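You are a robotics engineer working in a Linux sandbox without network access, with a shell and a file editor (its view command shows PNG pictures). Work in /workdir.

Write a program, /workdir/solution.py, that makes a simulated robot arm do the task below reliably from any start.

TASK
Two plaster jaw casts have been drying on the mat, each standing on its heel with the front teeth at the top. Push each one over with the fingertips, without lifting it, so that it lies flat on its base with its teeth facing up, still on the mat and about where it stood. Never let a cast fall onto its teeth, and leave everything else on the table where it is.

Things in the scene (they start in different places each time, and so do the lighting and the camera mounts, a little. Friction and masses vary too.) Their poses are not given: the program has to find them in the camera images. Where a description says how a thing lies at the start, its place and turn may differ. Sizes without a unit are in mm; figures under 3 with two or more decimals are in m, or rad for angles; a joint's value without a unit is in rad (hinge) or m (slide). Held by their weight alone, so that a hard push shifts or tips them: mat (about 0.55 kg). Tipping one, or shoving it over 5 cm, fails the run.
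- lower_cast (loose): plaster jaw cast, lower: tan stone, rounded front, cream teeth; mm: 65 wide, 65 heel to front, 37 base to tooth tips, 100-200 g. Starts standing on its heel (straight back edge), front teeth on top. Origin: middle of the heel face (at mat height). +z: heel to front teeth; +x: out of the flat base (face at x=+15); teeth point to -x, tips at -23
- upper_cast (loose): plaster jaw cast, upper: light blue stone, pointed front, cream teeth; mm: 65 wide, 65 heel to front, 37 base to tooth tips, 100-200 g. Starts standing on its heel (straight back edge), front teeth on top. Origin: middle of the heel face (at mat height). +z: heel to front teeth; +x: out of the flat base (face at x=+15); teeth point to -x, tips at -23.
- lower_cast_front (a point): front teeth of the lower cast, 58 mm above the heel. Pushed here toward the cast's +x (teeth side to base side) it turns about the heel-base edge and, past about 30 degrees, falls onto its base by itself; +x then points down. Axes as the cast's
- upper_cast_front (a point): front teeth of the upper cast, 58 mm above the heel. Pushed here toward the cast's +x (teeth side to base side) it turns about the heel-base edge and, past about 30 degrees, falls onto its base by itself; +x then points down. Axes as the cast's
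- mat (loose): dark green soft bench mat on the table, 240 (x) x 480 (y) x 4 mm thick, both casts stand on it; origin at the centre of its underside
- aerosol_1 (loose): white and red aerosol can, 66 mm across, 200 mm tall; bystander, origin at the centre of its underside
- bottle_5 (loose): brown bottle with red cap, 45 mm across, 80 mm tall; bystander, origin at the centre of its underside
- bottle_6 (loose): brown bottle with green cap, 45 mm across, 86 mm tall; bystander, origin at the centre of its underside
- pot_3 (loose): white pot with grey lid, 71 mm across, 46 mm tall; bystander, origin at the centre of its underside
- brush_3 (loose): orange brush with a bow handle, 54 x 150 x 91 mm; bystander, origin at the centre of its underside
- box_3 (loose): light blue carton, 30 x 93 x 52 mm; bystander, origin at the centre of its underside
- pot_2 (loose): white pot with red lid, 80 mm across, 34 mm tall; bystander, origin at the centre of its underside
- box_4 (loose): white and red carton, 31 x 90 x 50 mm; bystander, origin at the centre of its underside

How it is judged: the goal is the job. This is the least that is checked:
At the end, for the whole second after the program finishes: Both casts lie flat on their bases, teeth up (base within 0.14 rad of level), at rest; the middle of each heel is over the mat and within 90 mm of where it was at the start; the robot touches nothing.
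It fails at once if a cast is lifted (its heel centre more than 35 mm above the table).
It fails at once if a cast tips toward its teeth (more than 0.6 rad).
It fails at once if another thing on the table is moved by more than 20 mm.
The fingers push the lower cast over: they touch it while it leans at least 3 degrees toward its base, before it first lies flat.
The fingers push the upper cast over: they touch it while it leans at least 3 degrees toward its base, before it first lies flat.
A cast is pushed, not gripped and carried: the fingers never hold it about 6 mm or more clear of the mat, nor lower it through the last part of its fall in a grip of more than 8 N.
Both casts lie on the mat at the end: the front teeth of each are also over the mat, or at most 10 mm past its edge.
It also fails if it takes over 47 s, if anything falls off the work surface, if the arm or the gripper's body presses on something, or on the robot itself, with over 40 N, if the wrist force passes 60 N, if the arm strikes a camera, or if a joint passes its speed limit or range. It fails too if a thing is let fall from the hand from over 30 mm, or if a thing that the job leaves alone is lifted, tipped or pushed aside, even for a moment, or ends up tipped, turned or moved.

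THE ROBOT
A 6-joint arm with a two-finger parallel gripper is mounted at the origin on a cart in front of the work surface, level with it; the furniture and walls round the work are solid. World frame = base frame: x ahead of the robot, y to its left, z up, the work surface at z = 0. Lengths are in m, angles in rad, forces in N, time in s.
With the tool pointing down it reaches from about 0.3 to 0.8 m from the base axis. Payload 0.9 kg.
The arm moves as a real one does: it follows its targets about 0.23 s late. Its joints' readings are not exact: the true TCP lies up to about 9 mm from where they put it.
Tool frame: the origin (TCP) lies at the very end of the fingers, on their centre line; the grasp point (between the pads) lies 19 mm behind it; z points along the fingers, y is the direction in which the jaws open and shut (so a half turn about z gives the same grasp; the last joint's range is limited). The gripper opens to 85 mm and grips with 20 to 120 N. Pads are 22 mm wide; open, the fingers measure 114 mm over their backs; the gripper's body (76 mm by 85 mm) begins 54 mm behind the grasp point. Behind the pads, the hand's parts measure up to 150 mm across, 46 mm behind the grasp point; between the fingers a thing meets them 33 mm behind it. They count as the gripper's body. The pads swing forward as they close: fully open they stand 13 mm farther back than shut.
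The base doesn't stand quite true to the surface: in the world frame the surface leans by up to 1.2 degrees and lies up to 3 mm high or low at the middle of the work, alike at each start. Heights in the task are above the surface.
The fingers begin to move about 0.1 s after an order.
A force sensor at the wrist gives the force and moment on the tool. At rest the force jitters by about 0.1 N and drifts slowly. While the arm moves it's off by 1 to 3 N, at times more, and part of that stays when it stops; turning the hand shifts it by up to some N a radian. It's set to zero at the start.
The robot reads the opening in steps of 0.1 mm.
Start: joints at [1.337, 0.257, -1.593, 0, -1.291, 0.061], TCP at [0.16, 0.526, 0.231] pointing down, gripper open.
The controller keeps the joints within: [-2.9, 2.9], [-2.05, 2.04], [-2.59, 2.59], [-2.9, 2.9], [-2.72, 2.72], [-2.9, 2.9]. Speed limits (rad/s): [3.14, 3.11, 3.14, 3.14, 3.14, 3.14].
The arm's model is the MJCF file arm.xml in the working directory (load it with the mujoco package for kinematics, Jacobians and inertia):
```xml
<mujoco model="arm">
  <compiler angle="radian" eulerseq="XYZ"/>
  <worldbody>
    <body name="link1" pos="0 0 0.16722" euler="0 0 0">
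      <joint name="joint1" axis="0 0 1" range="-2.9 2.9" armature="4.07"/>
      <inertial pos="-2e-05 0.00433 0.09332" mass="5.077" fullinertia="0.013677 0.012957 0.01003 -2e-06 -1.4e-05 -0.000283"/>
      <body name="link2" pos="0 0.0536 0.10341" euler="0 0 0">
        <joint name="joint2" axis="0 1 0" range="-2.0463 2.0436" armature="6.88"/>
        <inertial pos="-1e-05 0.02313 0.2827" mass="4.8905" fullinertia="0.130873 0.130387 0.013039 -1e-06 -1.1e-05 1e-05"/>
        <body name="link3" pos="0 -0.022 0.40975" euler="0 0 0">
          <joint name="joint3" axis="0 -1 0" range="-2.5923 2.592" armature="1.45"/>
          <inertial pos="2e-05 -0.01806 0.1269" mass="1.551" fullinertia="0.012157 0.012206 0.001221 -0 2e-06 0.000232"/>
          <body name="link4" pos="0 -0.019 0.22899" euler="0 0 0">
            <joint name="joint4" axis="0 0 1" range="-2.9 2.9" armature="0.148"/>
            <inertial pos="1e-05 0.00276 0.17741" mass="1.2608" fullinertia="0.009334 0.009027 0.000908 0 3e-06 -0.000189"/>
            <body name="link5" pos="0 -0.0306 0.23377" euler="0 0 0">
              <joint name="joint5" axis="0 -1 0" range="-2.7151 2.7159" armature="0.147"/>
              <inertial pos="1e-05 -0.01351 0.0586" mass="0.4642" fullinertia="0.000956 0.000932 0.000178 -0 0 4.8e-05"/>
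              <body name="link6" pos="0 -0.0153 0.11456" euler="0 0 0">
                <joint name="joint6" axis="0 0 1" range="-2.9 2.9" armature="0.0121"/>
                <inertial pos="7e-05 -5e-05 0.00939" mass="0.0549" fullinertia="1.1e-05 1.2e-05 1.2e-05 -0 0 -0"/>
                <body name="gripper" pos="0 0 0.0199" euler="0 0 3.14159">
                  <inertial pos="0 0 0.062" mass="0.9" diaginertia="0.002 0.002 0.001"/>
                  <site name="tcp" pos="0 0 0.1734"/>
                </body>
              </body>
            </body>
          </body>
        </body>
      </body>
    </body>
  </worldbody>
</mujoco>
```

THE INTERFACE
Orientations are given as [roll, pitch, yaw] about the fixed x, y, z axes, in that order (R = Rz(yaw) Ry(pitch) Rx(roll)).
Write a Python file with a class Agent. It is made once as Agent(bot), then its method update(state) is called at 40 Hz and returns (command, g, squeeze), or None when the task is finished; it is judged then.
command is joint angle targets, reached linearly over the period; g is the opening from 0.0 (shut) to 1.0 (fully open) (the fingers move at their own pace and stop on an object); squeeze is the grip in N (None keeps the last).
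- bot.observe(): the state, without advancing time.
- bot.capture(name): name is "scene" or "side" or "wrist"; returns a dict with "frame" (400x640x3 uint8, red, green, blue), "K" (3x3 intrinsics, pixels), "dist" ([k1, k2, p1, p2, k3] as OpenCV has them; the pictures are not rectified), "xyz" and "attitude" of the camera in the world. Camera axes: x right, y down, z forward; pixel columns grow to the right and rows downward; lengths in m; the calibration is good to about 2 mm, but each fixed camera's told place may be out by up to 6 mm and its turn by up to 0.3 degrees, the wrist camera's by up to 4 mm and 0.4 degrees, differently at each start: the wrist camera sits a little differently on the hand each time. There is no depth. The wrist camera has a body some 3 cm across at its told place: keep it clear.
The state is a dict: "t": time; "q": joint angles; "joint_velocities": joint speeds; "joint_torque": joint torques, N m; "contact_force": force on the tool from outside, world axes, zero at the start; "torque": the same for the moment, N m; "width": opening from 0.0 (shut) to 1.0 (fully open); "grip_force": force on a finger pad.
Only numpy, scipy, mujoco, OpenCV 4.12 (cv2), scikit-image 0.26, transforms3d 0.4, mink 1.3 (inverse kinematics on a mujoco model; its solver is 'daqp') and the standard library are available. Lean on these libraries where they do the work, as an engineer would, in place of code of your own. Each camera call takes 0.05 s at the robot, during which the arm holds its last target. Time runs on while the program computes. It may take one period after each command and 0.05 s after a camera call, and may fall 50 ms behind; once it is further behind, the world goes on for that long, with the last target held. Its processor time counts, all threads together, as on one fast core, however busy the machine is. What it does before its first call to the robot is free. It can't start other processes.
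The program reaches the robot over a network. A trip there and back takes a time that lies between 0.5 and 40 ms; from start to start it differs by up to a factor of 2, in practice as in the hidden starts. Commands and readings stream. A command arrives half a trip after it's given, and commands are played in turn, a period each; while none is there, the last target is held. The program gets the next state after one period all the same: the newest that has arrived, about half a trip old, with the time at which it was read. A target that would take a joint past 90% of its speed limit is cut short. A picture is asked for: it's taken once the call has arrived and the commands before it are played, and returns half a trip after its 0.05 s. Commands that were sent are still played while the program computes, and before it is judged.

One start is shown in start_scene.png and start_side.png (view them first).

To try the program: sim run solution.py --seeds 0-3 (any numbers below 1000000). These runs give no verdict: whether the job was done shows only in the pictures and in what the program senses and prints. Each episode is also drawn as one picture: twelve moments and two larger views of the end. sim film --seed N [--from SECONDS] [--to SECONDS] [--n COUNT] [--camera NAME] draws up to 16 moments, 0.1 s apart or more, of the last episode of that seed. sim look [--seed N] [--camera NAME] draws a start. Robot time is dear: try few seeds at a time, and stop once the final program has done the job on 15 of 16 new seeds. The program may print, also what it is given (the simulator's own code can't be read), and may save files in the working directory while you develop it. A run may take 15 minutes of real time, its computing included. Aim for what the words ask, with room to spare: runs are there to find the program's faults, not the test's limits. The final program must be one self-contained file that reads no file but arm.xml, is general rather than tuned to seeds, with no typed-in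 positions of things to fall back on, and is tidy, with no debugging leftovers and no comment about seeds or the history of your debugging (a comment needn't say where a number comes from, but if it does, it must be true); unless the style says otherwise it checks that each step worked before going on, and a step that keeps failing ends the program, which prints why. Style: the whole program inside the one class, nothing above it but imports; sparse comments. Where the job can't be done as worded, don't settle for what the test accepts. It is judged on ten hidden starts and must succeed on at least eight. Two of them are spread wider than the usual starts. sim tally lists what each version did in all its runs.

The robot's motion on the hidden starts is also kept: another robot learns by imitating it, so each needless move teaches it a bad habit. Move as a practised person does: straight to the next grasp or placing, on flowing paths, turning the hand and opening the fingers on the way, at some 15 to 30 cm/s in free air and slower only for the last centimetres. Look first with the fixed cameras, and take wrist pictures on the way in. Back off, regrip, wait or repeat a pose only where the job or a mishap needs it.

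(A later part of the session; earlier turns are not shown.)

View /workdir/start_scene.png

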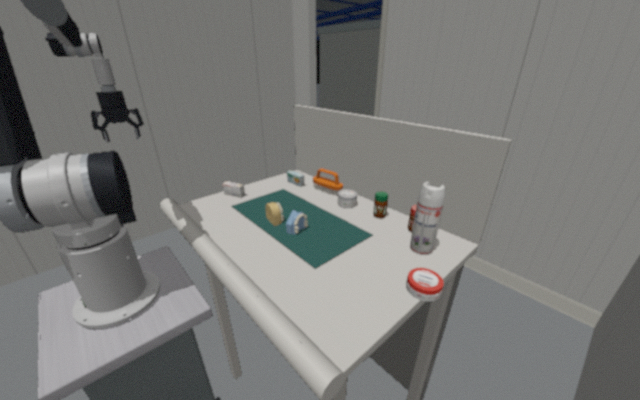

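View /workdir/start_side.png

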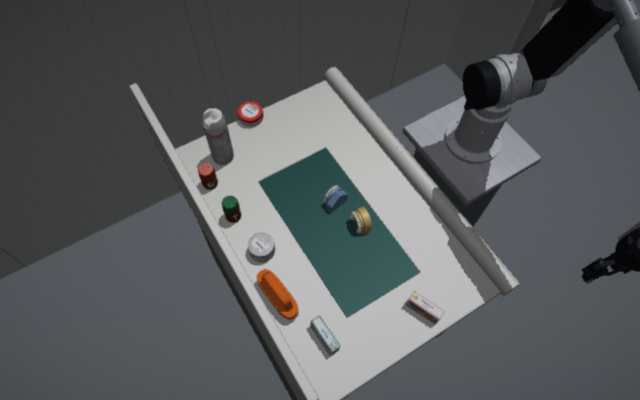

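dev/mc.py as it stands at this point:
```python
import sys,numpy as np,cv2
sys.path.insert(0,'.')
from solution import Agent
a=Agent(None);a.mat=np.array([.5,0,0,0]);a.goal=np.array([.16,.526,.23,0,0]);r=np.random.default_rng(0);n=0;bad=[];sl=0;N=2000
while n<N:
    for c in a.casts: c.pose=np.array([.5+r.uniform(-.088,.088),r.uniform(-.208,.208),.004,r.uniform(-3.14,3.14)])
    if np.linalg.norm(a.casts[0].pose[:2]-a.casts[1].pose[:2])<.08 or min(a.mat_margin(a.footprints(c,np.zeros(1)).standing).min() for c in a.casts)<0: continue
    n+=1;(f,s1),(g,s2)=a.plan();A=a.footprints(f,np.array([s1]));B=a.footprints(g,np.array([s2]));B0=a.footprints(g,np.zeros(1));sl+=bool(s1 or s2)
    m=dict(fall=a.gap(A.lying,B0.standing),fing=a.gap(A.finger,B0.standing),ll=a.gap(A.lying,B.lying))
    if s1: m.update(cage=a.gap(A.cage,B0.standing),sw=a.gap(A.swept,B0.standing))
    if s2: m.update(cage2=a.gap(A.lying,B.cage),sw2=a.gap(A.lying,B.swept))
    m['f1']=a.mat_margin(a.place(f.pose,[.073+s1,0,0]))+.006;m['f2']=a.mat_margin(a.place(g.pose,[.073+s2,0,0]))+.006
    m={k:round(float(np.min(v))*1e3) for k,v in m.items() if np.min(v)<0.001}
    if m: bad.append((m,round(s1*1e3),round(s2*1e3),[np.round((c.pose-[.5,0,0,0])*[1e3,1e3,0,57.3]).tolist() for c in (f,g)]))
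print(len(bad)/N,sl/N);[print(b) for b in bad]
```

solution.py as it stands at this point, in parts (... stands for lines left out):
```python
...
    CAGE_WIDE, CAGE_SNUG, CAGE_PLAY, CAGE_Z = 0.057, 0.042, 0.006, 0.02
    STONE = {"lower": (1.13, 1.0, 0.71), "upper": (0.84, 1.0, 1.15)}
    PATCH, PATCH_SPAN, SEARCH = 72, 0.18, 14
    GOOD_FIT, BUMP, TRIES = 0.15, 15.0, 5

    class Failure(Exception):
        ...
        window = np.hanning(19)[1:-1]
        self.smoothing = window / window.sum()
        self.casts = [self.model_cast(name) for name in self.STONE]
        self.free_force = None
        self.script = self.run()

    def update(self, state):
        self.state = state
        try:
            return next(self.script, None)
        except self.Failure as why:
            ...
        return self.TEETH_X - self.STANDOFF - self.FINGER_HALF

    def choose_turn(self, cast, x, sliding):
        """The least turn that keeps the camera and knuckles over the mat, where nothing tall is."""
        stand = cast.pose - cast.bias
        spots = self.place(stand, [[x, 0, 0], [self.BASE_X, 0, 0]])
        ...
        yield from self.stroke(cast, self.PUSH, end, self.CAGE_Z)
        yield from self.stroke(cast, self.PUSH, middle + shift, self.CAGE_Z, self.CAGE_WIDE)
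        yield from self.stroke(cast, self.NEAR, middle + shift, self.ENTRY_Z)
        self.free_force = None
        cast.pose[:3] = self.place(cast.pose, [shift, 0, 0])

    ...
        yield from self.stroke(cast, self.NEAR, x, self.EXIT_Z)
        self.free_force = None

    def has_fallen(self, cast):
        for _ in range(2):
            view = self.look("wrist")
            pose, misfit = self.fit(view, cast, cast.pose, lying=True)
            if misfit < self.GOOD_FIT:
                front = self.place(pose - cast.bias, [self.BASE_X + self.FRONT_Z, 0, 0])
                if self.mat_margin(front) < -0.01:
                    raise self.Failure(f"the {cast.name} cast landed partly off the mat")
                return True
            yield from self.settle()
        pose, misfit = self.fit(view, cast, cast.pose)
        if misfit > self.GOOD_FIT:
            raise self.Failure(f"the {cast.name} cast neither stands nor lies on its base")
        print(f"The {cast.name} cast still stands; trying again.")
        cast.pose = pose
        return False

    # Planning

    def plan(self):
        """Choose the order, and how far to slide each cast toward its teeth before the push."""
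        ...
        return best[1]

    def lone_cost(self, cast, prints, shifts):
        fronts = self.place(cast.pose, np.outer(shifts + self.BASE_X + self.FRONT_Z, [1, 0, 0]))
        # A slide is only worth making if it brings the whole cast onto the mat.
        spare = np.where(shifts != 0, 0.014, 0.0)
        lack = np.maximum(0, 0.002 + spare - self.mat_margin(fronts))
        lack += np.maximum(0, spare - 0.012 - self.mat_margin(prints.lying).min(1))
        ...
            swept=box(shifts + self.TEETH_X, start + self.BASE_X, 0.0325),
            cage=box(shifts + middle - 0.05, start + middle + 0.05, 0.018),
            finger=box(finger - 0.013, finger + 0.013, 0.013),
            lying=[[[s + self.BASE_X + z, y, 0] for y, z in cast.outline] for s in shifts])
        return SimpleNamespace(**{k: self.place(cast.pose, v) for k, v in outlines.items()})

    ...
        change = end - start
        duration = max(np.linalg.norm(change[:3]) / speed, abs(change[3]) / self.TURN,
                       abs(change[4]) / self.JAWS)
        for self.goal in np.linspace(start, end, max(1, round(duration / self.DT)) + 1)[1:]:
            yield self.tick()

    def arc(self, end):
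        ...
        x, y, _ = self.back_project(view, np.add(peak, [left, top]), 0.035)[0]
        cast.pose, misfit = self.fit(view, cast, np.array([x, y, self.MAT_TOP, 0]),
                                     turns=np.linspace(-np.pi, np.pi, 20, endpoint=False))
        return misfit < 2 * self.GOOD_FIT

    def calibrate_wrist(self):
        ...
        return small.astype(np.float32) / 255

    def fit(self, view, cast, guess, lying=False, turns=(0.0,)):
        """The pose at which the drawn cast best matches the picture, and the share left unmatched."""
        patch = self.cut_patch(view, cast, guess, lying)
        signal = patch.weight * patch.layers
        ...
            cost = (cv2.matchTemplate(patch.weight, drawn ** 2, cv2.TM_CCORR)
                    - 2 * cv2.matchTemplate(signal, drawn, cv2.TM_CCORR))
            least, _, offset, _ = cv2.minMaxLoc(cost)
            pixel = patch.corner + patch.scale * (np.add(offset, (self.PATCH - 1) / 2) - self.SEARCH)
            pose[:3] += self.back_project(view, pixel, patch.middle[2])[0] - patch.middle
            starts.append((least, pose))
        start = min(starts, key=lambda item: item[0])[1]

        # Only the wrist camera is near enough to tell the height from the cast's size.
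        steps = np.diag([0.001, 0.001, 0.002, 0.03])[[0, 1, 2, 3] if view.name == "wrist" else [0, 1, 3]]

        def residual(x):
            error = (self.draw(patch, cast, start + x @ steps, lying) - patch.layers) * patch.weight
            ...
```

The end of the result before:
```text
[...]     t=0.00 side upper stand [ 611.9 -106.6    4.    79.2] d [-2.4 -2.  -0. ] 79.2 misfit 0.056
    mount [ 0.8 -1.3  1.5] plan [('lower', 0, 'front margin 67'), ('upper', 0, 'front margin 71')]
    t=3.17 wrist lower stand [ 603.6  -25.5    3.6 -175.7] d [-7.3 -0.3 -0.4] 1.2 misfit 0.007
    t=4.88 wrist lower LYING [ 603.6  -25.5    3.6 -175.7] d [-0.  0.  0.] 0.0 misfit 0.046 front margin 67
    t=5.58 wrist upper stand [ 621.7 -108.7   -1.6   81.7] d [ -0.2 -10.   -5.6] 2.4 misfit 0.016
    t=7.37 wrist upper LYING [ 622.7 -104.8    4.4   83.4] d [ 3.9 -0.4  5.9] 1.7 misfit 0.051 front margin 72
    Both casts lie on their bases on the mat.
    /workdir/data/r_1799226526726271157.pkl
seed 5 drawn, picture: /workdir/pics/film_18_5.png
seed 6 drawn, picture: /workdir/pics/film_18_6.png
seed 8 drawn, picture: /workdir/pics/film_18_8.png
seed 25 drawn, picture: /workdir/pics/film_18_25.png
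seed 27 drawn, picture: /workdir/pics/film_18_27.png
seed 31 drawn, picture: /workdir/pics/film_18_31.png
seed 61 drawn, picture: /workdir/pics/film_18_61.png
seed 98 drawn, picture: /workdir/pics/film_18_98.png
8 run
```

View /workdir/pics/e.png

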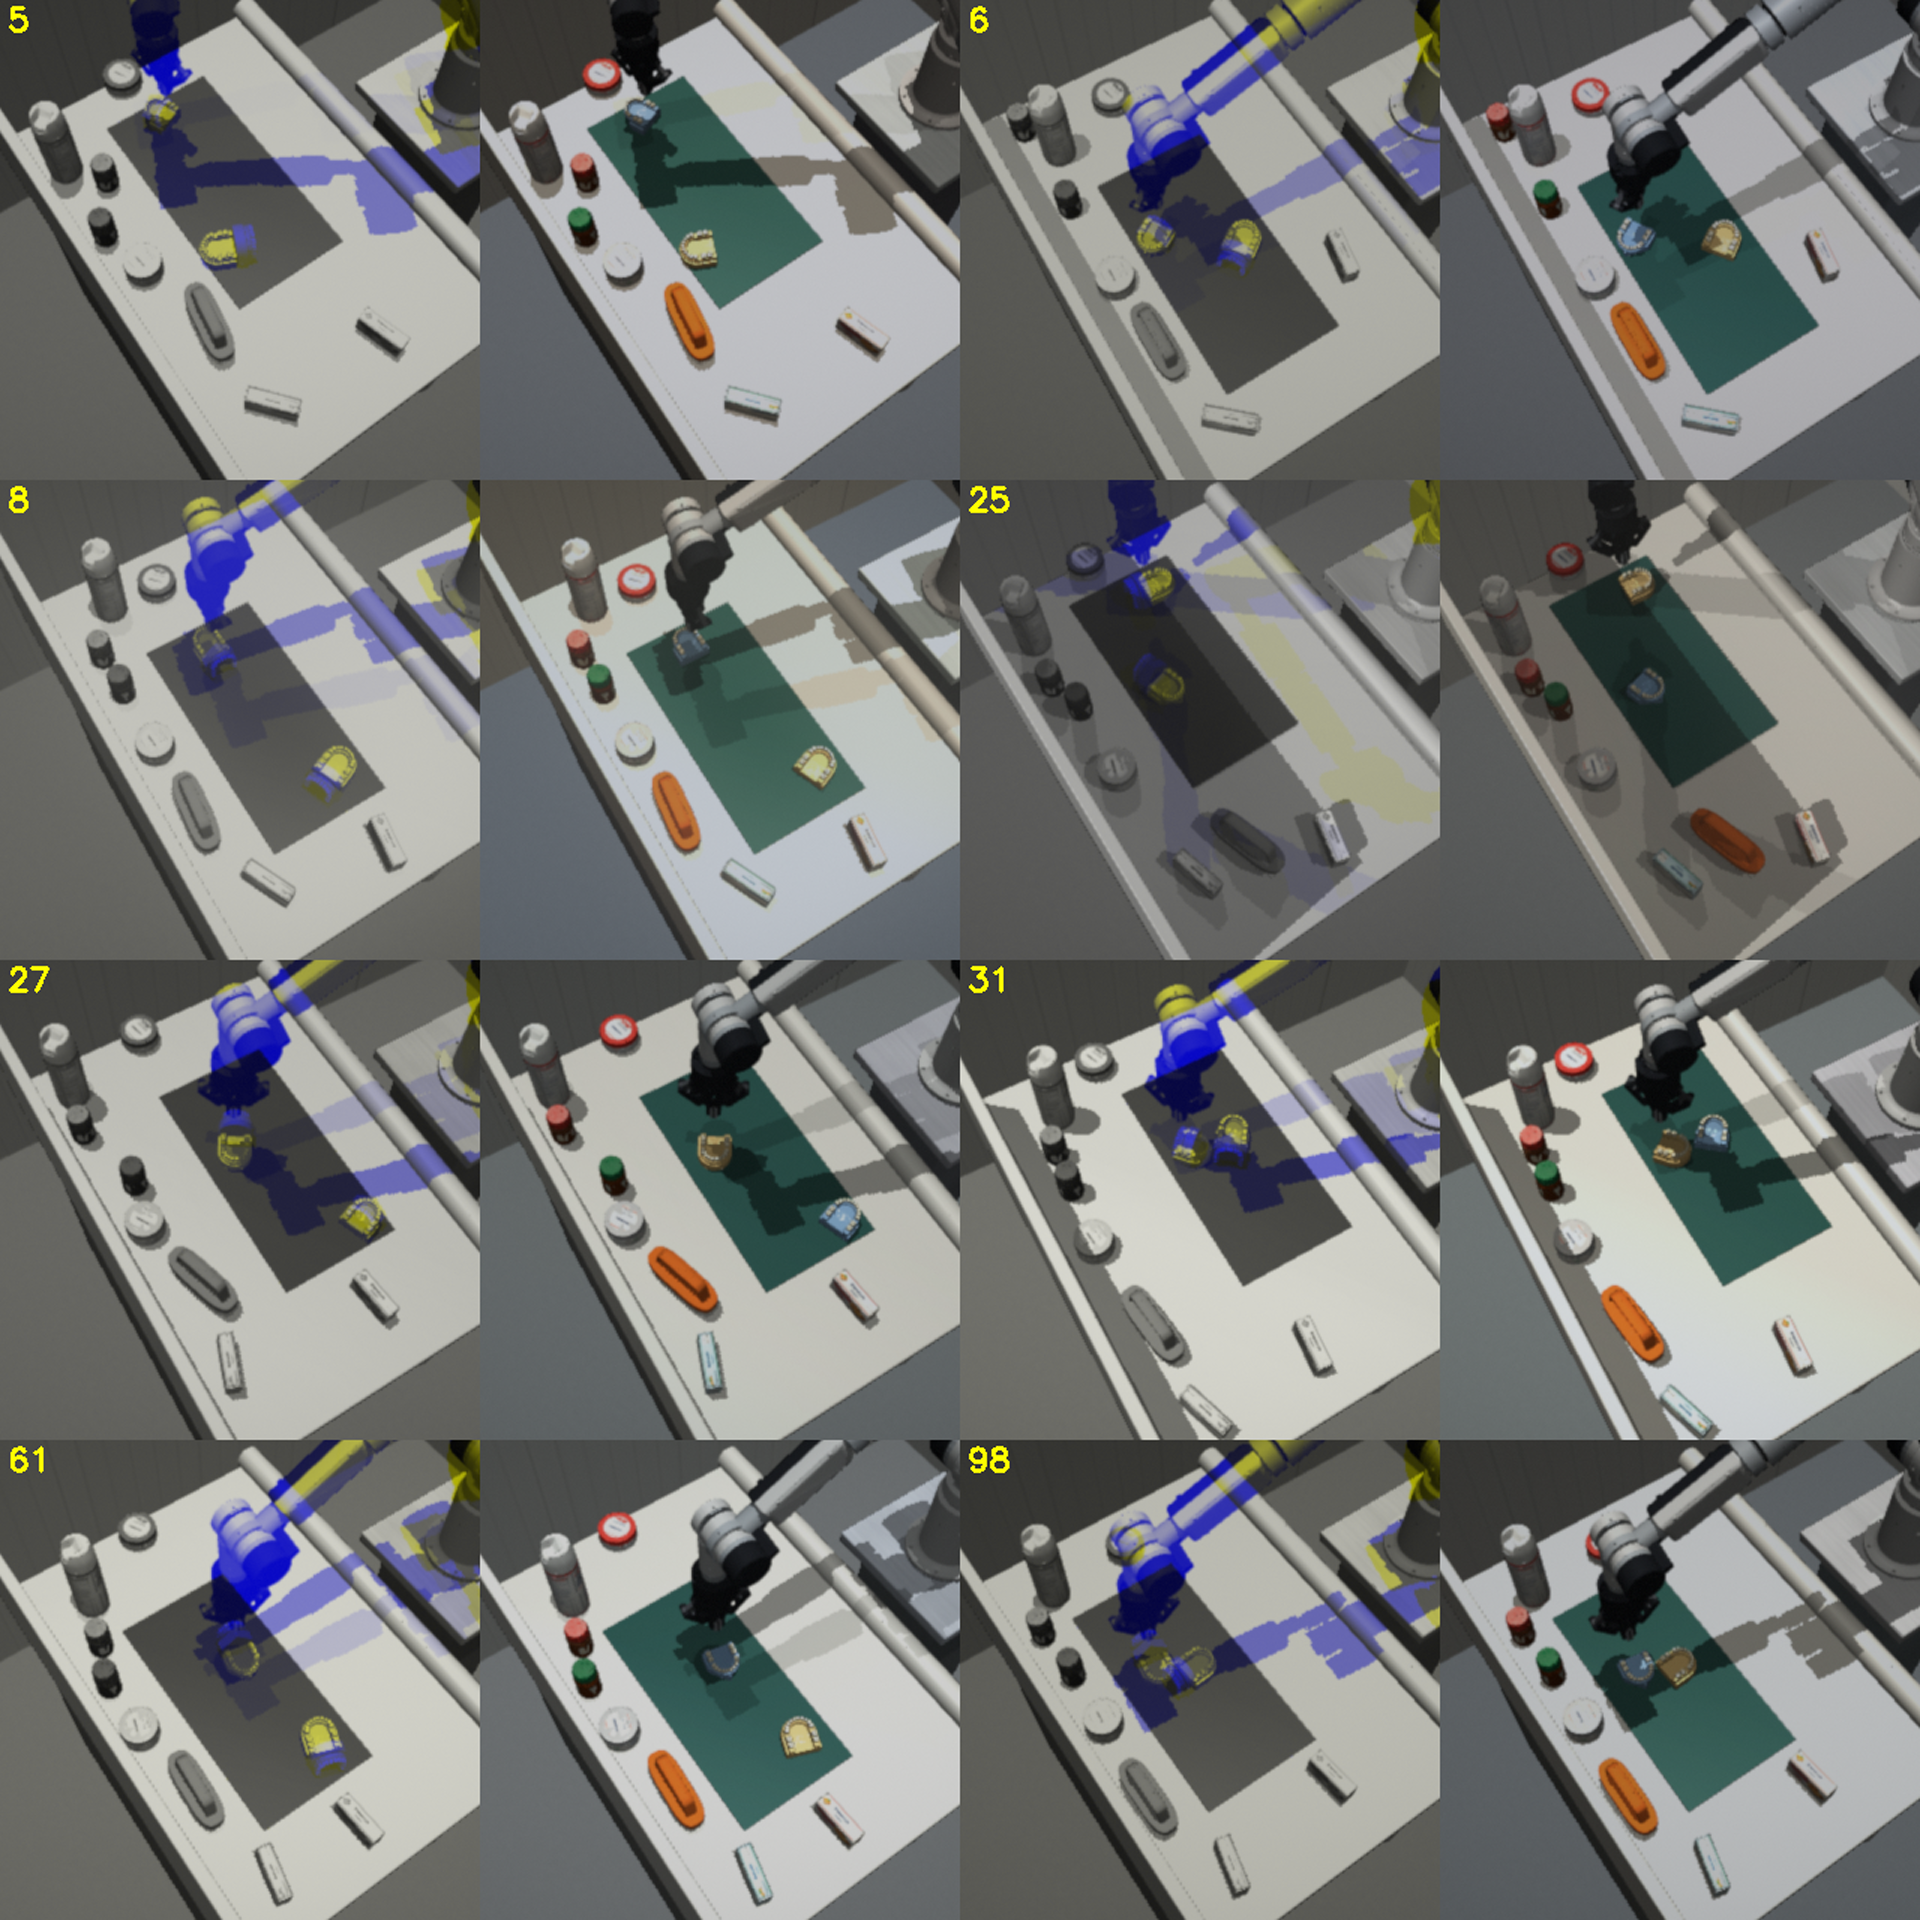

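```bash
cd /workdir; python - <<'E'
s=open('solution.py').read()
def rep(a,b):
    global s
    assert s.count(a)==1,a
    s=s.replace(a,b)
a=s.index("    def has_fallen");b=s.index("    # Planning")
s=s[:a]+'''    def has_fallen(self, cast):
        pose, misfit = self.fit(self.look("wrist"), cast, cast.pose, lying=True)
        if misfit > self.GOOD_FIT:
            yield from self.settle()
            view = self.look("wrist")
            pose, misfit = self.fit(view, cast, cast.pose, lying=True)
            upright, upright_misfit = self.fit(view, cast, cast.pose)
            if min(misfit, upright_misfit) > self.FAIR_FIT:
                raise self.Failure(f"the {cast.name} cast neither stands nor lies on its base")
            if upright_misfit < misfit:
                print(f"The {cast.name} cast still stands; trying again.")
                cast.pose = upright
                return False
        front = self.place(pose - cast.bias, [self.BASE_X + self.FRONT_Z, 0, 0])
        if self.mat_margin(front) < -0.01:
            raise self.Failure(f"the {cast.name} cast landed partly off the mat")
        return True

'''+s[b:]
rep("GOOD_FIT, BUMP, TRIES = 0.15, 15.0, 5","GOOD_FIT, FAIR_FIT = 0.15, 0.25\n    SKID, BUMP, TRIES = 0.003, 15.0, 5")
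rep("misfit < 2 * self.GOOD_FIT","misfit < self.FAIR_FIT")
rep("        fronts = self.place(cast.pose, np.outer(shifts + self.BASE_X + self.FRONT_Z, [1, 0, 0]))\n",
"        reach = shifts + self.BASE_X + self.FRONT_Z + self.SKID\n        fronts = self.place(cast.pose, np.outer(reach, [1, 0, 0]))\n")
rep("spare = np.where(shifts != 0, 0.014, 0.0)","spare = np.where(shifts != 0, 0.012, 0.0)")
rep("lying=[[[s + self.BASE_X + z, y, 0] for y, z in cast.outline] for s in shifts])",
"lying=[[[s + self.BASE_X + z + self.SKID * (z > 0), y, 0] for y, z in cast.outline]\n                   for s in shifts])")
rep('''        for self.goal in np.linspace(start, end, max(1, round(duration / self.DT)) + 1)[1:]:
''','''        for goal in np.linspace(start, end, max(1, round(duration / self.DT)) + 1)[1:]:
            self.goal = goal
''')
rep('''        steps = np.diag([0.001, 0.001, 0.002, 0.03])[[0, 1, 2, 3] if view.name == "wrist" else [0, 1, 3]]
''','''        free = [0, 1, 2, 3] if view.name == "wrist" else [0, 1, 3]
        steps = np.diag([0.001, 0.001, 0.002, 0.03])[free]
''')
rep('''            pixel = patch.corner + patch.scale * (np.add(offset, (self.PATCH - 1) / 2) - self.SEARCH)
''','''            pixel = patch.corner + patch.scale * np.add(offset, (self.PATCH - 1) / 2 - self.SEARCH)
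''')
rep("The pose at which the drawn cast best matches the picture, and the share left unmatched.","The pose at which the drawn cast best matches the picture, and the misfit left.")
rep("The least turn that keeps the camera and knuckles over the mat, where nothing tall is.","The least turn that keeps the camera and knuckles over the mat, clear of tall things.")
rep("        self.free_force = None\n        self.script","        self.script")
open('solution.py','w').write(s)
E
awk 'length>100' solution.py; python dev/mc.py | head -1
cat > dev/fault.py <<'E'

_B2=Agent
class Agent(_B2):
    n=0;spike=False
    def topple(s,c):
        s.n+=1
        if s.n==1: c.pose[2]+=.028
        if s.n==3: s.spike=20
        yield from super().topple(c)
    def update(s,st):
        if s.spike:
            s.spike-=1
            if s.spike==1: st=dict(st,contact_force=st['contact_force']+[0,0,25])
        return super().update(st)
E
cat solution.py dev/wrap.py dev/fault.py > dev/faulty.py; sim run dev/faulty.py --seeds 3; cat solution.py
```

```text
0.0125 0.378
seed 3: ran (13.55 s, 0.05 s of it while the program computed)
  peaks (forces smoothed over 0.04 s; joint_speed as a share of its limit): {'wrist_N': 1.7, 'joint_speed': 0.31}
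  printed:
    t=0.00 side lower stand [ 500.5 -172.     4.   158.7] d [ 0.7 -4.9 -0. ] 158.7 misfit 0.024
    t=0.00 side upper stand [413.3 153.6   4.   36. ] d [-1.8 -1.6 -0. ] 36.0 misfit 0.022
    mount [-0.9 -1.   1.5] plan [('upper', 0, 'front margin 35'), ('lower', 0, 'front margin 98')]
    t=1.93 wrist upper stand [414.5 157.   -2.4  36.3] d [ 3.   2.  -6.4] 0.2 misfit 0.012
    t=3.63 wrist upper LYING [385.4 132.6  18.3  39.1] d [-37.9  -2.5  -7.3] 2.8 misfit 0.473 front margin 57
    t=4.24 wrist upper LYING [388.6 126.2  11.3  53.2] d [-39.2  -9.5 -14.2] 17.0 misfit 0.322 front margin 51
    t=4.24 wrist upper stand [415.3 159.2   6.2  37.5] d [  2.    1.3 -19.4] 1.2 misfit 0.036
    The upper cast still stands; trying again.
    t=4.64 wrist upper stand [414.3 158.3   1.9  37.4] d [-1.4 -0.1 -4.3] -0.1 misfit 0.021
    t=6.40 wrist upper LYING [416.7 158.9   3.6  37.4] d [ 2.3 -1.   1.7] -0.0 misfit 0.048 front margin 32
    t=8.26 wrist lower stand [ 504.6 -168.8    3.4  160.1] d [-2.7 -4.4 -0.6] 1.4 misfit 0.006
    The hand met something hard at the lower cast; backing off.
    t=9.04 wrist lower LYING [ 538.3 -178.5    1.6  173.2] d [-35.   -2.4  -1.8] 13.1 misfit 0.374 front margin 77
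    t=9.65 wrist lower LYING [ 535.9 -179.9   -3.7  171.1] d [-33.2  -0.2  -7.1] 11.0 misfit 0.398 front margin 78
    t=9.65 wrist lower stand [ 504.2 -169.     3.4  160.1] d [0.4 0.3 0. ] 0.0 misfit 0.007
    The lower cast still stands; trying again.
    t=9.65 wrist lower stand [ 504.2 -168.9    2.9  160.1] d [-0.  -0.1 -0.4] -0.0 misfit 0.008
    t=11.54 wrist lower LYING [ 504.5 -168.9    3.4  160. ] d [-0.3 -0.1  0.4] -0.1 misfit 0.043 front margin 98
    Both casts lie on their bases on the mat.
    /workdir/data/r_1799226610253838735.pkl
seed 3 drawn, picture: /workdir/pics/film_19_3.png
1 run
from collections import deque
from itertools import permutations
from types import SimpleNamespace

import cv2
import mink
import mujoco
import numpy as np
from scipy.interpolate import BPoly
from scipy.optimize import approx_fprime, least_squares
from scipy.spatial.transform import Rotation


class Agent:
    """Finds both casts, slides one along the mat if it has no room to fall, and pushes each over.

    A cast's pose is [x, y, z, yaw] of the middle of its heel; a fallen cast keeps the pose it
    would have if stood up again. The hand's is [x, y, z, yaw, opening], always pointing down.
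    """

    DT = 0.025
    LEAD = 0.15
    FAST, NEAR, PUSH, TURN, JAWS = 0.28, 0.15, 0.07, 1.6, 0.13
    STROKE = 0.085
    MAT_HALF, MAT_TOP = np.array([0.12, 0.24]), 0.004
    BASE_X, GUM_X, TEETH_X, FRONT_Z = 0.015, -0.015, -0.023, 0.058
    FINGER_HALF, STANDOFF, ENTRY_Z, EXIT_Z = 0.011, 0.011, 0.09, 0.11
    CAGE_WIDE, CAGE_SNUG, CAGE_PLAY, CAGE_Z = 0.057, 0.042, 0.006, 0.02
    STONE = {"lower": (1.13, 1.0, 0.71), "upper": (0.84, 1.0, 1.15)}
    PATCH, PATCH_SPAN, SEARCH = 72, 0.18, 14
    GOOD_FIT, FAIR_FIT = 0.15, 0.25
    SKID, BUMP, TRIES = 0.003, 15.0, 5

    class Failure(Exception):
        pass

    class Bump(Exception):
        pass

    def __init__(self, bot):
        cv2.setNumThreads(1)
        self.bot = bot
        model = mujoco.MjModel.from_xml_path("arm.xml")
        self.target, self.measured = mink.Configuration(model), mink.Configuration(model)
        self.task = mink.FrameTask("tcp", "site", position_cost=1.0, orientation_cost=0.3)
        self.limits = [mink.ConfigurationLimit(model)]
        window = np.hanning(19)[1:-1]
        self.smoothing = window / window.sum()
        self.casts = [self.model_cast(name) for name in self.STONE]
        self.script = self.run()

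    def update(self, state):
        self.state = state
        try:
            return next(self.script, None)
        except self.Failure as why:
            print(f"Stopped: {why}")
            return None

    # The job

    def run(self):
        self.start_from_here(self.state["width"] * self.STROKE)
        self.survey()
        self.calibrate_wrist()
        try:
            for cast, shift in self.plan():
                yield from self.lay_down(cast, shift)
        except self.Failure:
            yield from self.settle()
            raise
        yield from self.settle()
        print("Both casts lie on their bases on the mat.")

    def lay_down(self, cast, shift):
        goal = self.place(cast.pose, [shift, 0, 0])

        def shortfall():
            gap = self.local(cast.pose - cast.bias, goal)[0]
            return gap if gap < -0.008 else 0.0

        for _ in range(self.TRIES):
            sliding = bool(shortfall())
            yield from self.approach(cast, sliding)
            if sliding != bool(shortfall()):
                continue
            try:
                if sliding:
                    yield from self.slide(cast, shortfall())
                    continue
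                yield from self.topple(cast)
            except self.Bump:
                print(f"The hand met something hard at the {cast.name} cast; backing off.")
                self.start_from_here(self.goal[4])
                yield from self.glide(self.NEAR, [*self.goal[:2], cast.pose[2] + self.EXIT_Z])
            if (yield from self.has_fallen(cast)):
                return
        raise self.Failure(f"the {cast.name} cast still stands after {self.TRIES} tries")

    def approach(self, cast, sliding):
        """Fly to above the cast and measure it from the wrist on the way in."""
        x = (self.BASE_X + self.TEETH_X) / 2 if sliding else self.wind_up()
        self.quarter = self.choose_turn(cast, x, sliding)
        entry = np.r_[self.place(cast.pose, [x, 0, self.ENTRY_Z]), cast.pose[3] + self.quarter,
                      self.CAGE_WIDE if sliding else 0.0]
        path = self.arc(entry)
        for count, goal in enumerate([*path, *[entry] * len(self.trail)]):
            if count >= len(path) - 7 and self.in_view(cast):
                break
            self.goal = goal
            yield self.tick()
        for _ in range(2):
            pose, misfit = self.fit(self.look("wrist"), cast, cast.pose)
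            if misfit < self.GOOD_FIT:
                if not cast.seen:
                    cast.bias, cast.seen = pose - cast.pose, True
                cast.pose = pose
                return
            yield from self.settle()
        raise self.Failure(f"the wrist camera does not see the {cast.name} cast standing")

    def wind_up(self):
        return self.TEETH_X - self.STANDOFF - self.FINGER_HALF

    def choose_turn(self, cast, x, sliding):
        """The least turn that keeps the camera and knuckles over the mat, clear of tall things."""
        stand = cast.pose - cast.bias
        spots = self.place(stand, [[x, 0, 0], [self.BASE_X, 0, 0]])
        bulk = np.array([[0.095, 0, 0], [0.03, 0.065, 0], [0.03, -0.065, 0],
                         [-0.03, 0.065, 0], [-0.03, -0.065, 0]])
        bearing = np.arctan2(spots[0, 1], spots[0, 0])
        options = []
        for quarter in (np.pi / 2, -np.pi / 2) if sliding else (0.0, np.pi / 2, -np.pi / 2):
            last_joint = self.wrap(bearing - cast.pose[3] - quarter)
            yaw = bearing - last_joint
            room = min(self.mat_margin(self.place([*spot, yaw], bulk)).min() for spot in spots)
            cost = abs(yaw - self.goal[3]) + 60 * max(0.0, -room - 0.015)
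            options.append((cost + 100 * (abs(last_joint) > 2.6), yaw - cast.pose[3]))
        return min(options)[1]

    def slide(self, cast, shift):
        """Push the cast back low on its base; the other finger stands by so it cannot tip."""
        middle = (self.BASE_X + self.TEETH_X) / 2
        end = middle + shift - self.CAGE_PLAY
        yield from self.stroke(cast, self.NEAR, middle, self.ENTRY_Z, self.CAGE_WIDE)
        self.free_force = self.state["contact_force"]
        yield from self.stroke(cast, self.NEAR, middle, 0.05)
        yield from self.stroke(cast, self.PUSH * 1.5, middle, self.CAGE_Z)
        yield from self.stroke(cast, self.PUSH, middle, self.CAGE_Z, self.CAGE_SNUG)
        yield from self.stroke(cast, self.PUSH, end, self.CAGE_Z)
        yield from self.stroke(cast, self.PUSH, middle + shift, self.CAGE_Z, self.CAGE_WIDE)
        yield from self.stroke(cast, self.NEAR, middle + shift, self.ENTRY_Z)
        self.free_force = None
        cast.pose[:3] = self.place(cast.pose, [shift, 0, 0])

    def topple(self, cast):
        """Follow the front teeth along their arc about the heel's edge until the cast falls."""
        overlap = 0.013
        yield from self.stroke(cast, self.NEAR, self.wind_up(), self.ENTRY_Z, 0.0)
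        self.free_force = self.state["contact_force"]
        yield from self.stroke(cast, self.NEAR, self.wind_up(), self.FRONT_Z - overlap)
        arm = [self.TEETH_X - self.BASE_X, 0, self.FRONT_Z]
        for lean in np.radians([0, 15, 30, 45]):
            x, _, z = Rotation.from_rotvec([0, lean, 0]).apply(arm)
            x += self.BASE_X - self.FINGER_HALF
            yield from self.stroke(cast, self.PUSH, x, z - overlap)
        yield from self.stroke(cast, self.NEAR, x, self.EXIT_Z)
        self.free_force = None

    def has_fallen(self, cast):
        pose, misfit = self.fit(self.look("wrist"), cast, cast.pose, lying=True)
        if misfit > self.GOOD_FIT:
            yield from self.settle()
            view = self.look("wrist")
            pose, misfit = self.fit(view, cast, cast.pose, lying=True)
            upright, upright_misfit = self.fit(view, cast, cast.pose)
            if min(misfit, upright_misfit) > self.FAIR_FIT:
                raise self.Failure(f"the {cast.name} cast neither stands nor lies on its base")
            if upright_misfit < misfit:
                print(f"The {cast.name} cast still stands; trying again.")
                cast.pose = upright
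                return False
        front = self.place(pose - cast.bias, [self.BASE_X + self.FRONT_Z, 0, 0])
        if self.mat_margin(front) < -0.01:
            raise self.Failure(f"the {cast.name} cast landed partly off the mat")
        return True

    # Planning

    def plan(self):
        """Choose the order, and how far to slide each cast toward its teeth before the push."""
        shifts = np.r_[0, np.linspace(-0.015, -0.075, 13)]
        best = None
        for first, second in permutations(self.casts):
            a, b = self.footprints(first, shifts), self.footprints(second, shifts)
            cost = self.lone_cost(first, a, shifts)[:, None] + self.lone_cost(second, b, shifts)
            moved = shifts != 0
            clearances = [
                (self.gap(a.lying, b.standing[:1]), 0.008),
                (self.gap(a.finger, b.standing[:1]), 0.006),
                (np.where(moved[:, None], self.gap(a.cage, b.standing[:1]), 1), 0.006),
                (np.where(moved[:, None], self.gap(a.swept, b.standing[:1]), 1), 0.006),
                (self.gap(a.lying, b.lying), 0.008),
                (np.where(moved, self.gap(a.lying, b.cage), 1), 0.006),
                (np.where(moved, self.gap(a.lying, b.swept), 1), 0.006),
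            ]
            for gap, wanted in clearances:
                cost = cost + 300 * np.maximum(0, wanted - gap)
            cost += np.linalg.norm(first.pose[:2] - self.goal[:2])
            i, j = np.unravel_index(cost.argmin(), cost.shape)
            if best is None or cost[i, j] < best[0]:
                best = cost[i, j], [(first, shifts[i]), (second, shifts[j])]
        return best[1]

    def lone_cost(self, cast, prints, shifts):
        reach = shifts + self.BASE_X + self.FRONT_Z + self.SKID
        fronts = self.place(cast.pose, np.outer(reach, [1, 0, 0]))
        # A slide is only worth making if it brings the whole cast onto the mat.
        spare = np.where(shifts != 0, 0.012, 0.0)
        lack = np.maximum(0, 0.002 + spare - self.mat_margin(fronts))
        lack += np.maximum(0, spare - 0.012 - self.mat_margin(prints.lying).min(1))
        for outline, overhang in ((prints.standing, 0.0), (prints.finger, 0.02)):
            lack += np.maximum(0, -self.mat_margin(outline).min(1) - overhang) * (shifts != 0)
        return 300 * lack + (shifts != 0) + 5 * abs(shifts)

    def footprints(self, cast, shifts):
        """Convex outlines on the mat, one for each shift."""
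        def box(back, front, half):
            return [[[b, -half, 0], [f, -half, 0], [f, half, 0], [b, half, 0]]
                    for b, f in zip(back, front)]

        start = np.zeros_like(shifts)
        middle, finger = (self.BASE_X + self.TEETH_X) / 2, shifts + self.wind_up()
        outlines = dict(
            standing=box(shifts + self.TEETH_X, shifts + self.BASE_X, 0.0325),
            swept=box(shifts + self.TEETH_X, start + self.BASE_X, 0.0325),
            cage=box(shifts + middle - 0.05, start + middle + 0.05, 0.018),
            finger=box(finger - 0.013, finger + 0.013, 0.013),
            lying=[[[s + self.BASE_X + z + self.SKID * (z > 0), y, 0] for y, z in cast.outline]
                   for s in shifts])
        return SimpleNamespace(**{k: self.place(cast.pose, v) for k, v in outlines.items()})

    @staticmethod
    def gap(first, second):
        """Distance between every pair of convex outlines; negative where they overlap."""
        angles = np.linspace(0, 2 * np.pi, 120, endpoint=False)
        axes = np.array([np.cos(angles), np.sin(angles)])
        reach, start = (first[..., :2] @ axes).max(1), (second[..., :2] @ axes).min(1)
        return (start[None] - reach[:, None]).max(2)

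    def mat_margin(self, points):
        return (self.MAT_HALF - abs(self.local(self.mat, points)[..., :2])).min(-1)

    @staticmethod
    def heading(yaw):
        return cv2.Rodrigues(np.array([0.0, 0.0, yaw]))[0]

    def place(self, pose, points):
        return np.asarray(points) @ self.heading(pose[3]).T + pose[:3]

    def local(self, pose, points):
        return (points - pose[:3]) @ self.heading(pose[3])

    @staticmethod
    def wrap(angle):
        return (angle + np.pi) % (2 * np.pi) - np.pi

    # Motion

    def tool(self):
        self.measured.update(np.array(self.state["q"]))
        frame = self.measured.get_transform_frame_to_world("tcp", "site")
        return frame.rotation().as_matrix(), frame.translation()

    def start_from_here(self, opening):
        rotation, tip = self.tool()
        q = np.array(self.state["q"])
        yaw = q[0] - q[5] + self.wrap(np.arctan2(rotation[1, 0], rotation[0, 0]) - q[0] + q[5])
        self.target.update(q)
        self.goal = np.r_[tip, yaw, opening]
        self.trail = deque([self.goal] * len(self.smoothing), len(self.smoothing))
        self.free_force = None

    def tick(self):
        """One command: the goal's recent trail is averaged, which rounds the path's corners."""
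        if self.free_force is not None:
< truncated lines 313-318 >
...nd_translation(rotation, np.array(tip)))
        before = self.target.q
        for _ in range(2):
            velocity = mink.solve_ik(self.target, [self.task], self.DT, "daqp", 1e-6,
                                     limits=self.limits)
            self.target.integrate_inplace(velocity, self.DT)
        q = self.target.q
        # Aiming ahead makes up for the arm's lag, so that it keeps to the path.
        command = q + (q - before) * self.LEAD / self.DT
        return command, float(np.clip(opening / self.STROKE, 0, 1)), 20.0

    def glide(self, speed, tip, yaw=None, opening=None):
        start = self.goal
        end = np.r_[tip, start[3] if yaw is None else yaw, start[4] if opening is None else opening]
        change = end - start
        duration = max(np.linalg.norm(change[:3]) / speed, abs(change[3]) / self.TURN,
                       abs(change[4]) / self.JAWS)
        for goal in np.linspace(start, end, max(1, round(duration / self.DT)) + 1)[1:]:
            self.goal = goal
            yield self.tick()

    def arc(self, end):
        """Goals along a curve that rises from a low start and comes down on the end from above."""
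        start = self.goal
        lift = min(0.09, 0.4 * np.linalg.norm(end[:2] - start[:2]))
        leave = [*start[:2], max(start[2], end[2] + lift)]
        arrive = [*end[:2], leave[2]]
        controls = np.array([start[:3], leave, arrive, end[:3]])
        curve = BPoly(controls[:, None], [0, 1])(np.linspace(0, 1, 100))
        pieces = np.linalg.norm(np.diff(curve, axis=0), axis=1)
        left = pieces.sum() - np.cumsum(pieces)
        times = np.r_[0, np.cumsum(pieces / np.minimum(self.FAST, self.NEAR + 1.5 * left) + 1e-6)]
        change = end[3:] - start[3:]
        duration = max(times[-1], *abs(change) / [self.TURN, self.JAWS] / 0.85)
        share = np.linspace(0, 1, max(1, round(duration / self.DT)) + 1)[1:]
        tips = [np.interp(share, times / times[-1], axis) for axis in curve.T]
        return np.c_[np.transpose(tips), start[3:] + np.outer(np.minimum(share / 0.85, 1), change)]

    def stroke(self, cast, speed, x, z, opening=None):
        tip = self.place(cast.pose, [x, 0, z])
        yield from self.glide(speed, tip, cast.pose[3] + self.quarter, opening)

    def settle(self):
        for _ in range(len(self.trail) + 4):
            yield self.tick()

    # Seeing

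    def model_cast(self, name):
        """Convex pieces for the base slab, the gum and the teeth."""
        def prism(outline, low, high):
            return np.array([[x, y, z] for x in (low, high) for y, z in outline])

        def arch(foot, side_half, front_half, low, high):
            angles = np.r_[0, np.linspace(0, np.pi, 9), np.pi]
            normals = np.c_[np.cos(angles), np.sin(angles)]
            line = normals * [0.0236, 0.025] + [0, 0.032]
            line[[0, -1], 1] = foot
            half = normals * (side_half + (front_half - side_half) * normals[:, 1:] ** 2)
            edges = np.stack([line - half, line + half], 1)
            return [prism(np.vstack(pair), low, high) for pair in zip(edges, edges[1:])]

        angles = np.linspace(0, np.pi, 11 if name == "lower" else 3)
        front = np.c_[0.0325 * np.cos(angles), 0.0335 + 0.0315 * np.sin(angles)]
        outline = np.vstack([[0.0325, 0], front, [-0.0325, 0]])
        floor = -0.005 if name == "lower" else -0.0085
        stone = [prism(outline, floor, self.BASE_X)] + arch(0, 0.0047, 0.0047, self.GUM_X, floor)
        teeth = arch(0.006, 0.004, 0.002, self.TEETH_X + 0.0005, self.GUM_X)
        ends = np.cumsum([len(piece) for piece in stone + teeth])
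        pieces = [slice(a, b) for a, b in zip(np.r_[0, ends], ends)]
        return SimpleNamespace(name=name, outline=outline, points=np.vstack(stone + teeth),
                               stone=pieces[:len(stone)], teeth=pieces[len(stone):],
                               pose=None, bias=np.zeros(4), seen=False)

    def capture(self, name):
        shot = self.bot.capture(name)
        return SimpleNamespace(
            name=name, image=shot["frame"], K=np.array(shot["K"]), dist=np.array(shot["dist"]),
            R=Rotation.from_euler("xyz", shot["attitude"]).as_matrix(), eye=np.array(shot["xyz"]))

    def look(self, name):
        """A picture, with the mat's outline, its colour and the light's tint."""
        view = self.capture(name)
        view.clear = np.ones(view.image.shape[:2], np.uint8)
        if name == "wrist":
            view.eye = view.eye + view.R @ self.mount_error
            view.clear = self.past_hand()
        red, green, blue = cv2.split(cv2.blur(view.image, (3, 3)).astype(np.float32))
        is_mat = (red < 0.82 * green) & (blue < 1.05 * green) & (blue > 0.75 * green) & (green > 15)
        is_mat = cv2.morphologyEx(is_mat * view.clear, cv2.MORPH_OPEN, np.ones((5, 5)))
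        regions, _ = cv2.findContours(is_mat, cv2.RETR_EXTERNAL, cv2.CHAIN_APPROX_SIMPLE)
        if not regions:
            raise self.Failure(f"the {name} camera does not see the mat")
        view.hull = cv2.convexHull(max(regions, key=cv2.contourArea))
        inside = cv2.fillConvexPoly(np.zeros_like(is_mat), view.hull, 1)
        rim = cv2.dilate(inside, np.ones((15, 15))) - cv2.dilate(inside, np.ones((7, 7)))
        view.on_mat = cv2.erode(inside, np.ones((5, 5)))
        view.mat = self.tint(view.image, is_mat & inside)
        view.white = self.tint(view.image, rim & view.clear & (green > 50))
        return view

    @staticmethod
    def tint(image, mask):
        pixels = image[::3, ::3][mask[::3, ::3] > 0] + 0.5
        return np.median(pixels / pixels[:, 1:2], 0) if len(pixels) > 20 else np.ones(3)

    def unmix(self, view, pixels, name):
        """Each pixel's share of [this cast's stone, teeth, mat], whatever the shade."""
        basis = np.array([view.white * self.STONE[name], view.white * [1.21, 1.2, 1.16],
                          view.mat * 0.6])
        shares = np.maximum(cv2.transform(pixels, np.linalg.inv(basis.T)), 0)
        return np.clip(2 * shares / (shares.sum(2, keepdims=True) + 1e-3) - 0.5, 0, 1)

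    @staticmethod
    def project(view, points):
        in_camera = (np.reshape(points, (-1, 3)) - view.eye) @ view.R
        return cv2.projectPoints(in_camera, np.zeros(3), np.zeros(3), view.K, view.dist)[0][:, 0]

    @staticmethod
    def back_project(view, pixels, height):
        flat = cv2.undistortPoints(np.reshape(pixels, (-1, 1, 2)).astype(float), view.K, view.dist)
        rays = cv2.convertPointsToHomogeneous(flat)[:, 0] @ view.R.T
        return view.eye + rays * (height - view.eye[2]) / rays[:, 2:]

    def survey(self):
        for name in ("side", "scene"):
            view = self.look(name)
            edge = self.back_project(view, view.hull, self.MAT_TOP)[:, :2].astype(np.float32)
            centre, size, degrees = cv2.minAreaRect(edge)
            self.mat = np.r_[centre, 0, np.radians(degrees + 90 * (size[0] > size[1]))]
            mat_found = np.allclose(sorted(size), 2 * self.MAT_HALF, atol=0.025)
            if mat_found and all(self.find(view, cast) for cast in self.casts):
                return
        raise self.Failure("neither fixed camera shows the mat with both casts standing on it")

    def find(self, view, cast):
        left, top, width, height = cv2.boundingRect(view.hull)
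        crop = np.s_[top:top + height, left:left + width]
        stone = self.unmix(view, view.image[crop].astype(np.float32), cast.name)[..., 0]
        peak = cv2.minMaxLoc(cv2.GaussianBlur(stone * view.on_mat[crop], (0, 0), 5))[3]
        x, y, _ = self.back_project(view, np.add(peak, [left, top]), 0.035)[0]
        cast.pose, misfit = self.fit(view, cast, np.array([x, y, self.MAT_TOP, 0]),
                                     turns=np.linspace(-np.pi, np.pi, 20, endpoint=False))
        return misfit < self.FAIR_FIT

    def calibrate_wrist(self):
        """Correct the wrist camera's told place by where it sees the two open pads."""
        view = self.capture("wrist")
        rotation, tip = self.tool()
        self.mount = SimpleNamespace(K=view.K, dist=view.dist, R=rotation.T @ view.R,
                                     eye=(view.eye - tip) @ rotation, shape=view.image.shape[:2])
        grey = np.log(cv2.cvtColor(view.image, cv2.COLOR_RGB2GRAY).astype(np.float32) + 20)
        rays, corners = [], []
        span = self.STROKE + 0.0024
        for y in (-span / 2, span / 2):
            face = np.array([[0.009, y, -0.013], [-0.009, y, -0.013], [-0.011, y, -0.04],
                             [0.011, y, -0.04], [0.009, y + np.sign(y) * 0.002, -0.013]])
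            pixels = self.project(self.mount, face)
            left, top = pixels[0].astype(int) - [12, 8]
            template = np.full((30, 24), 255, np.uint8)
            outline = cv2.convexHull(np.int32((pixels - [left, top]) * 16))
            cv2.fillConvexPoly(template, outline, 0, cv2.LINE_8, 4)
            window = grey[top - 18:top + 48, left - 18:left + 42]
            match = cv2.matchTemplate(window, template.astype(np.float32), cv2.TM_CCOEFF_NORMED)
            found = pixels[0] + np.subtract(cv2.minMaxLoc(match)[3], 18)
            rays.append([*cv2.undistortPoints(found[None, None], view.K, view.dist)[0, 0], 1])
            corners.append((face[0] - self.mount.eye) @ self.mount.R)
        depth = span / np.linalg.norm(np.subtract(*rays))
        error = np.mean(corners, 0) - depth * np.mean(rays, 0)
        self.mount_error = error if np.linalg.norm(error) < 0.009 else np.zeros(3)
        self.mount.eye = self.mount.eye + self.mount.R @ self.mount_error

    def past_hand(self):
        """The part of the wrist picture that the hand does not cover."""
        mask = np.ones(self.mount.shape, np.uint8)
        inner = self.state["width"] * self.STROKE / 2
        fingers = [[[x, side * y, z] for x in (-0.012, 0.012) for z in (0.001, -0.05)
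                    for y in (inner - 0.002, inner + 0.015)] for side in (-1, 1)]
        body = [[x, side * y, z] for x in (-0.015, 0.015) for side in (-1, 1)
                for y, z in ((inner + 0.03, -0.044), (0.075, -0.085))]
        for part in (*fingers, body):
            cv2.fillConvexPoly(mask, cv2.convexHull(np.int32(self.project(self.mount, part))), 0)
        return mask

    def in_view(self, cast):
        rotation, tip = self.tool()
        pixels = self.project(self.mount, (self.place(cast.pose, cast.points) - tip) @ rotation)
        clear = cv2.remap(self.past_hand(), np.float32(pixels[None]), None, cv2.INTER_NEAREST)
        return clear.mean() > 0.75

    def cast_frame(self, pose, lying):
        if not lying:
            return self.heading(pose[3]), pose[:3]
        fallen = np.array([[0, 0, 1], [0, 1, 0], [-1, 0, 0]])
        return self.heading(pose[3]) @ fallen, self.place(pose, [self.BASE_X, 0, self.BASE_X])

    def cut_patch(self, view, cast, pose, lying):
        """The picture round the cast as two layers, [stone, anything but mat], with weights."""
        rotation, heel = self.cast_frame(pose, lying)
        middle = heel + rotation @ [-0.004, 0, 0.035]
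        scale = view.K[0, 0] * self.PATCH_SPAN / self.PATCH / ((middle - view.eye) @ view.R[:, 2])
        corner = self.project(view, middle)[0] - scale * (self.PATCH - 1) / 2

        def cut(image):
            warp = np.c_[np.eye(2) * scale / 2, corner - scale / 4]
            fine = cv2.warpAffine(image, warp, (2 * self.PATCH,) * 2,
                                  flags=cv2.INTER_LINEAR | cv2.WARP_INVERSE_MAP)
            return fine.astype(np.float32)

        def halve(layers):
            return cv2.resize(np.dstack(layers), (self.PATCH,) * 2, interpolation=cv2.INTER_AREA)

        pixels = cut(view.image)
        shares = {name: self.unmix(view, pixels, name) for name in self.STONE}
        own = shares.pop(cast.name)
        other = cv2.dilate(cv2.blur(shares.popitem()[1][..., 0], (3, 3)), np.ones((3, 3)))
        clear = cut(view.clear) * (other < 0.6)
        return SimpleNamespace(view=view, corner=corner, scale=scale, middle=middle,
                               layers=halve([own[..., 0], 1 - own[..., 2]]),
                               weight=halve([clear, clear * cut(view.on_mat)]))

    def draw(self, patch, cast, pose, lying):
        rotation, heel = self.cast_frame(pose, lying)
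        pixels = self.project(patch.view, cast.points @ rotation.T + heel)
        pixels = np.int32((((pixels - patch.corner) / patch.scale + 0.5) * 4 - 0.5) * 16)
        coats = [(cast.teeth, (0, 255)), (cast.stone, (255, 255))]
        if (patch.view.eye - heel) @ rotation[:, 0] < self.GUM_X:
            coats.reverse()
        canvas = np.zeros((4 * self.PATCH, 4 * self.PATCH, 2), np.uint8)
        for pieces, colour in coats:
            for piece in pieces:
                cv2.fillConvexPoly(canvas, cv2.convexHull(pixels[piece]), colour, cv2.LINE_8, 4)
        small = cv2.resize(canvas, (self.PATCH,) * 2, interpolation=cv2.INTER_AREA)
        return small.astype(np.float32) / 255

    def fit(self, view, cast, guess, lying=False, turns=(0.0,)):
        """The pose at which the drawn cast best matches the picture, and the misfit left."""
        patch = self.cut_patch(view, cast, guess, lying)
        signal = patch.weight * patch.layers
        starts = []
        for turn in turns:
            pose = guess + [0, 0, 0, turn]
            inner = np.s_[self.SEARCH:-self.SEARCH]
            drawn = self.draw(patch, cast, pose, lying)[inner, inner]
            cost = (cv2.matchTemplate(patch.weight, drawn ** 2, cv2.TM_CCORR)
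                    - 2 * cv2.matchTemplate(signal, drawn, cv2.TM_CCORR))
            least, _, offset, _ = cv2.minMaxLoc(cost)
            pixel = patch.corner + patch.scale * np.add(offset, (self.PATCH - 1) / 2 - self.SEARCH)
            pose[:3] += self.back_project(view, pixel, patch.middle[2])[0] - patch.middle
            starts.append((least, pose))
        start = min(starts, key=lambda item: item[0])[1]

        # Only the wrist camera is near enough to tell the height from the cast's size.
        free = [0, 1, 2, 3] if view.name == "wrist" else [0, 1, 3]
        steps = np.diag([0.001, 0.001, 0.002, 0.03])[free]

        def residual(x):
            error = (self.draw(patch, cast, start + x @ steps, lying) - patch.layers) * patch.weight
            return np.r_[cv2.GaussianBlur(error, (5, 5), 0.8)[::2, ::2].ravel(), 0.02 * x]

        solution = least_squares(residual, np.zeros(len(steps)), method="lm", max_nfev=7, ftol=1e-3,
                                 jac=lambda x: approx_fprime(x, residual, 0.7))
        pose = start + solution.x @ steps
        drawn = self.draw(patch, cast, pose, lying)
        near = cv2.dilate(drawn[..., 1], np.ones((5, 5)))[..., None]
        seen = (patch.weight * drawn).sum()
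        if seen < 0.35 * drawn.sum() or abs(pose[2] - guess[2]) > 0.03:
            return pose, np.inf
        return pose, (near * patch.weight * (drawn - patch.layers) ** 2).sum() / seen
```

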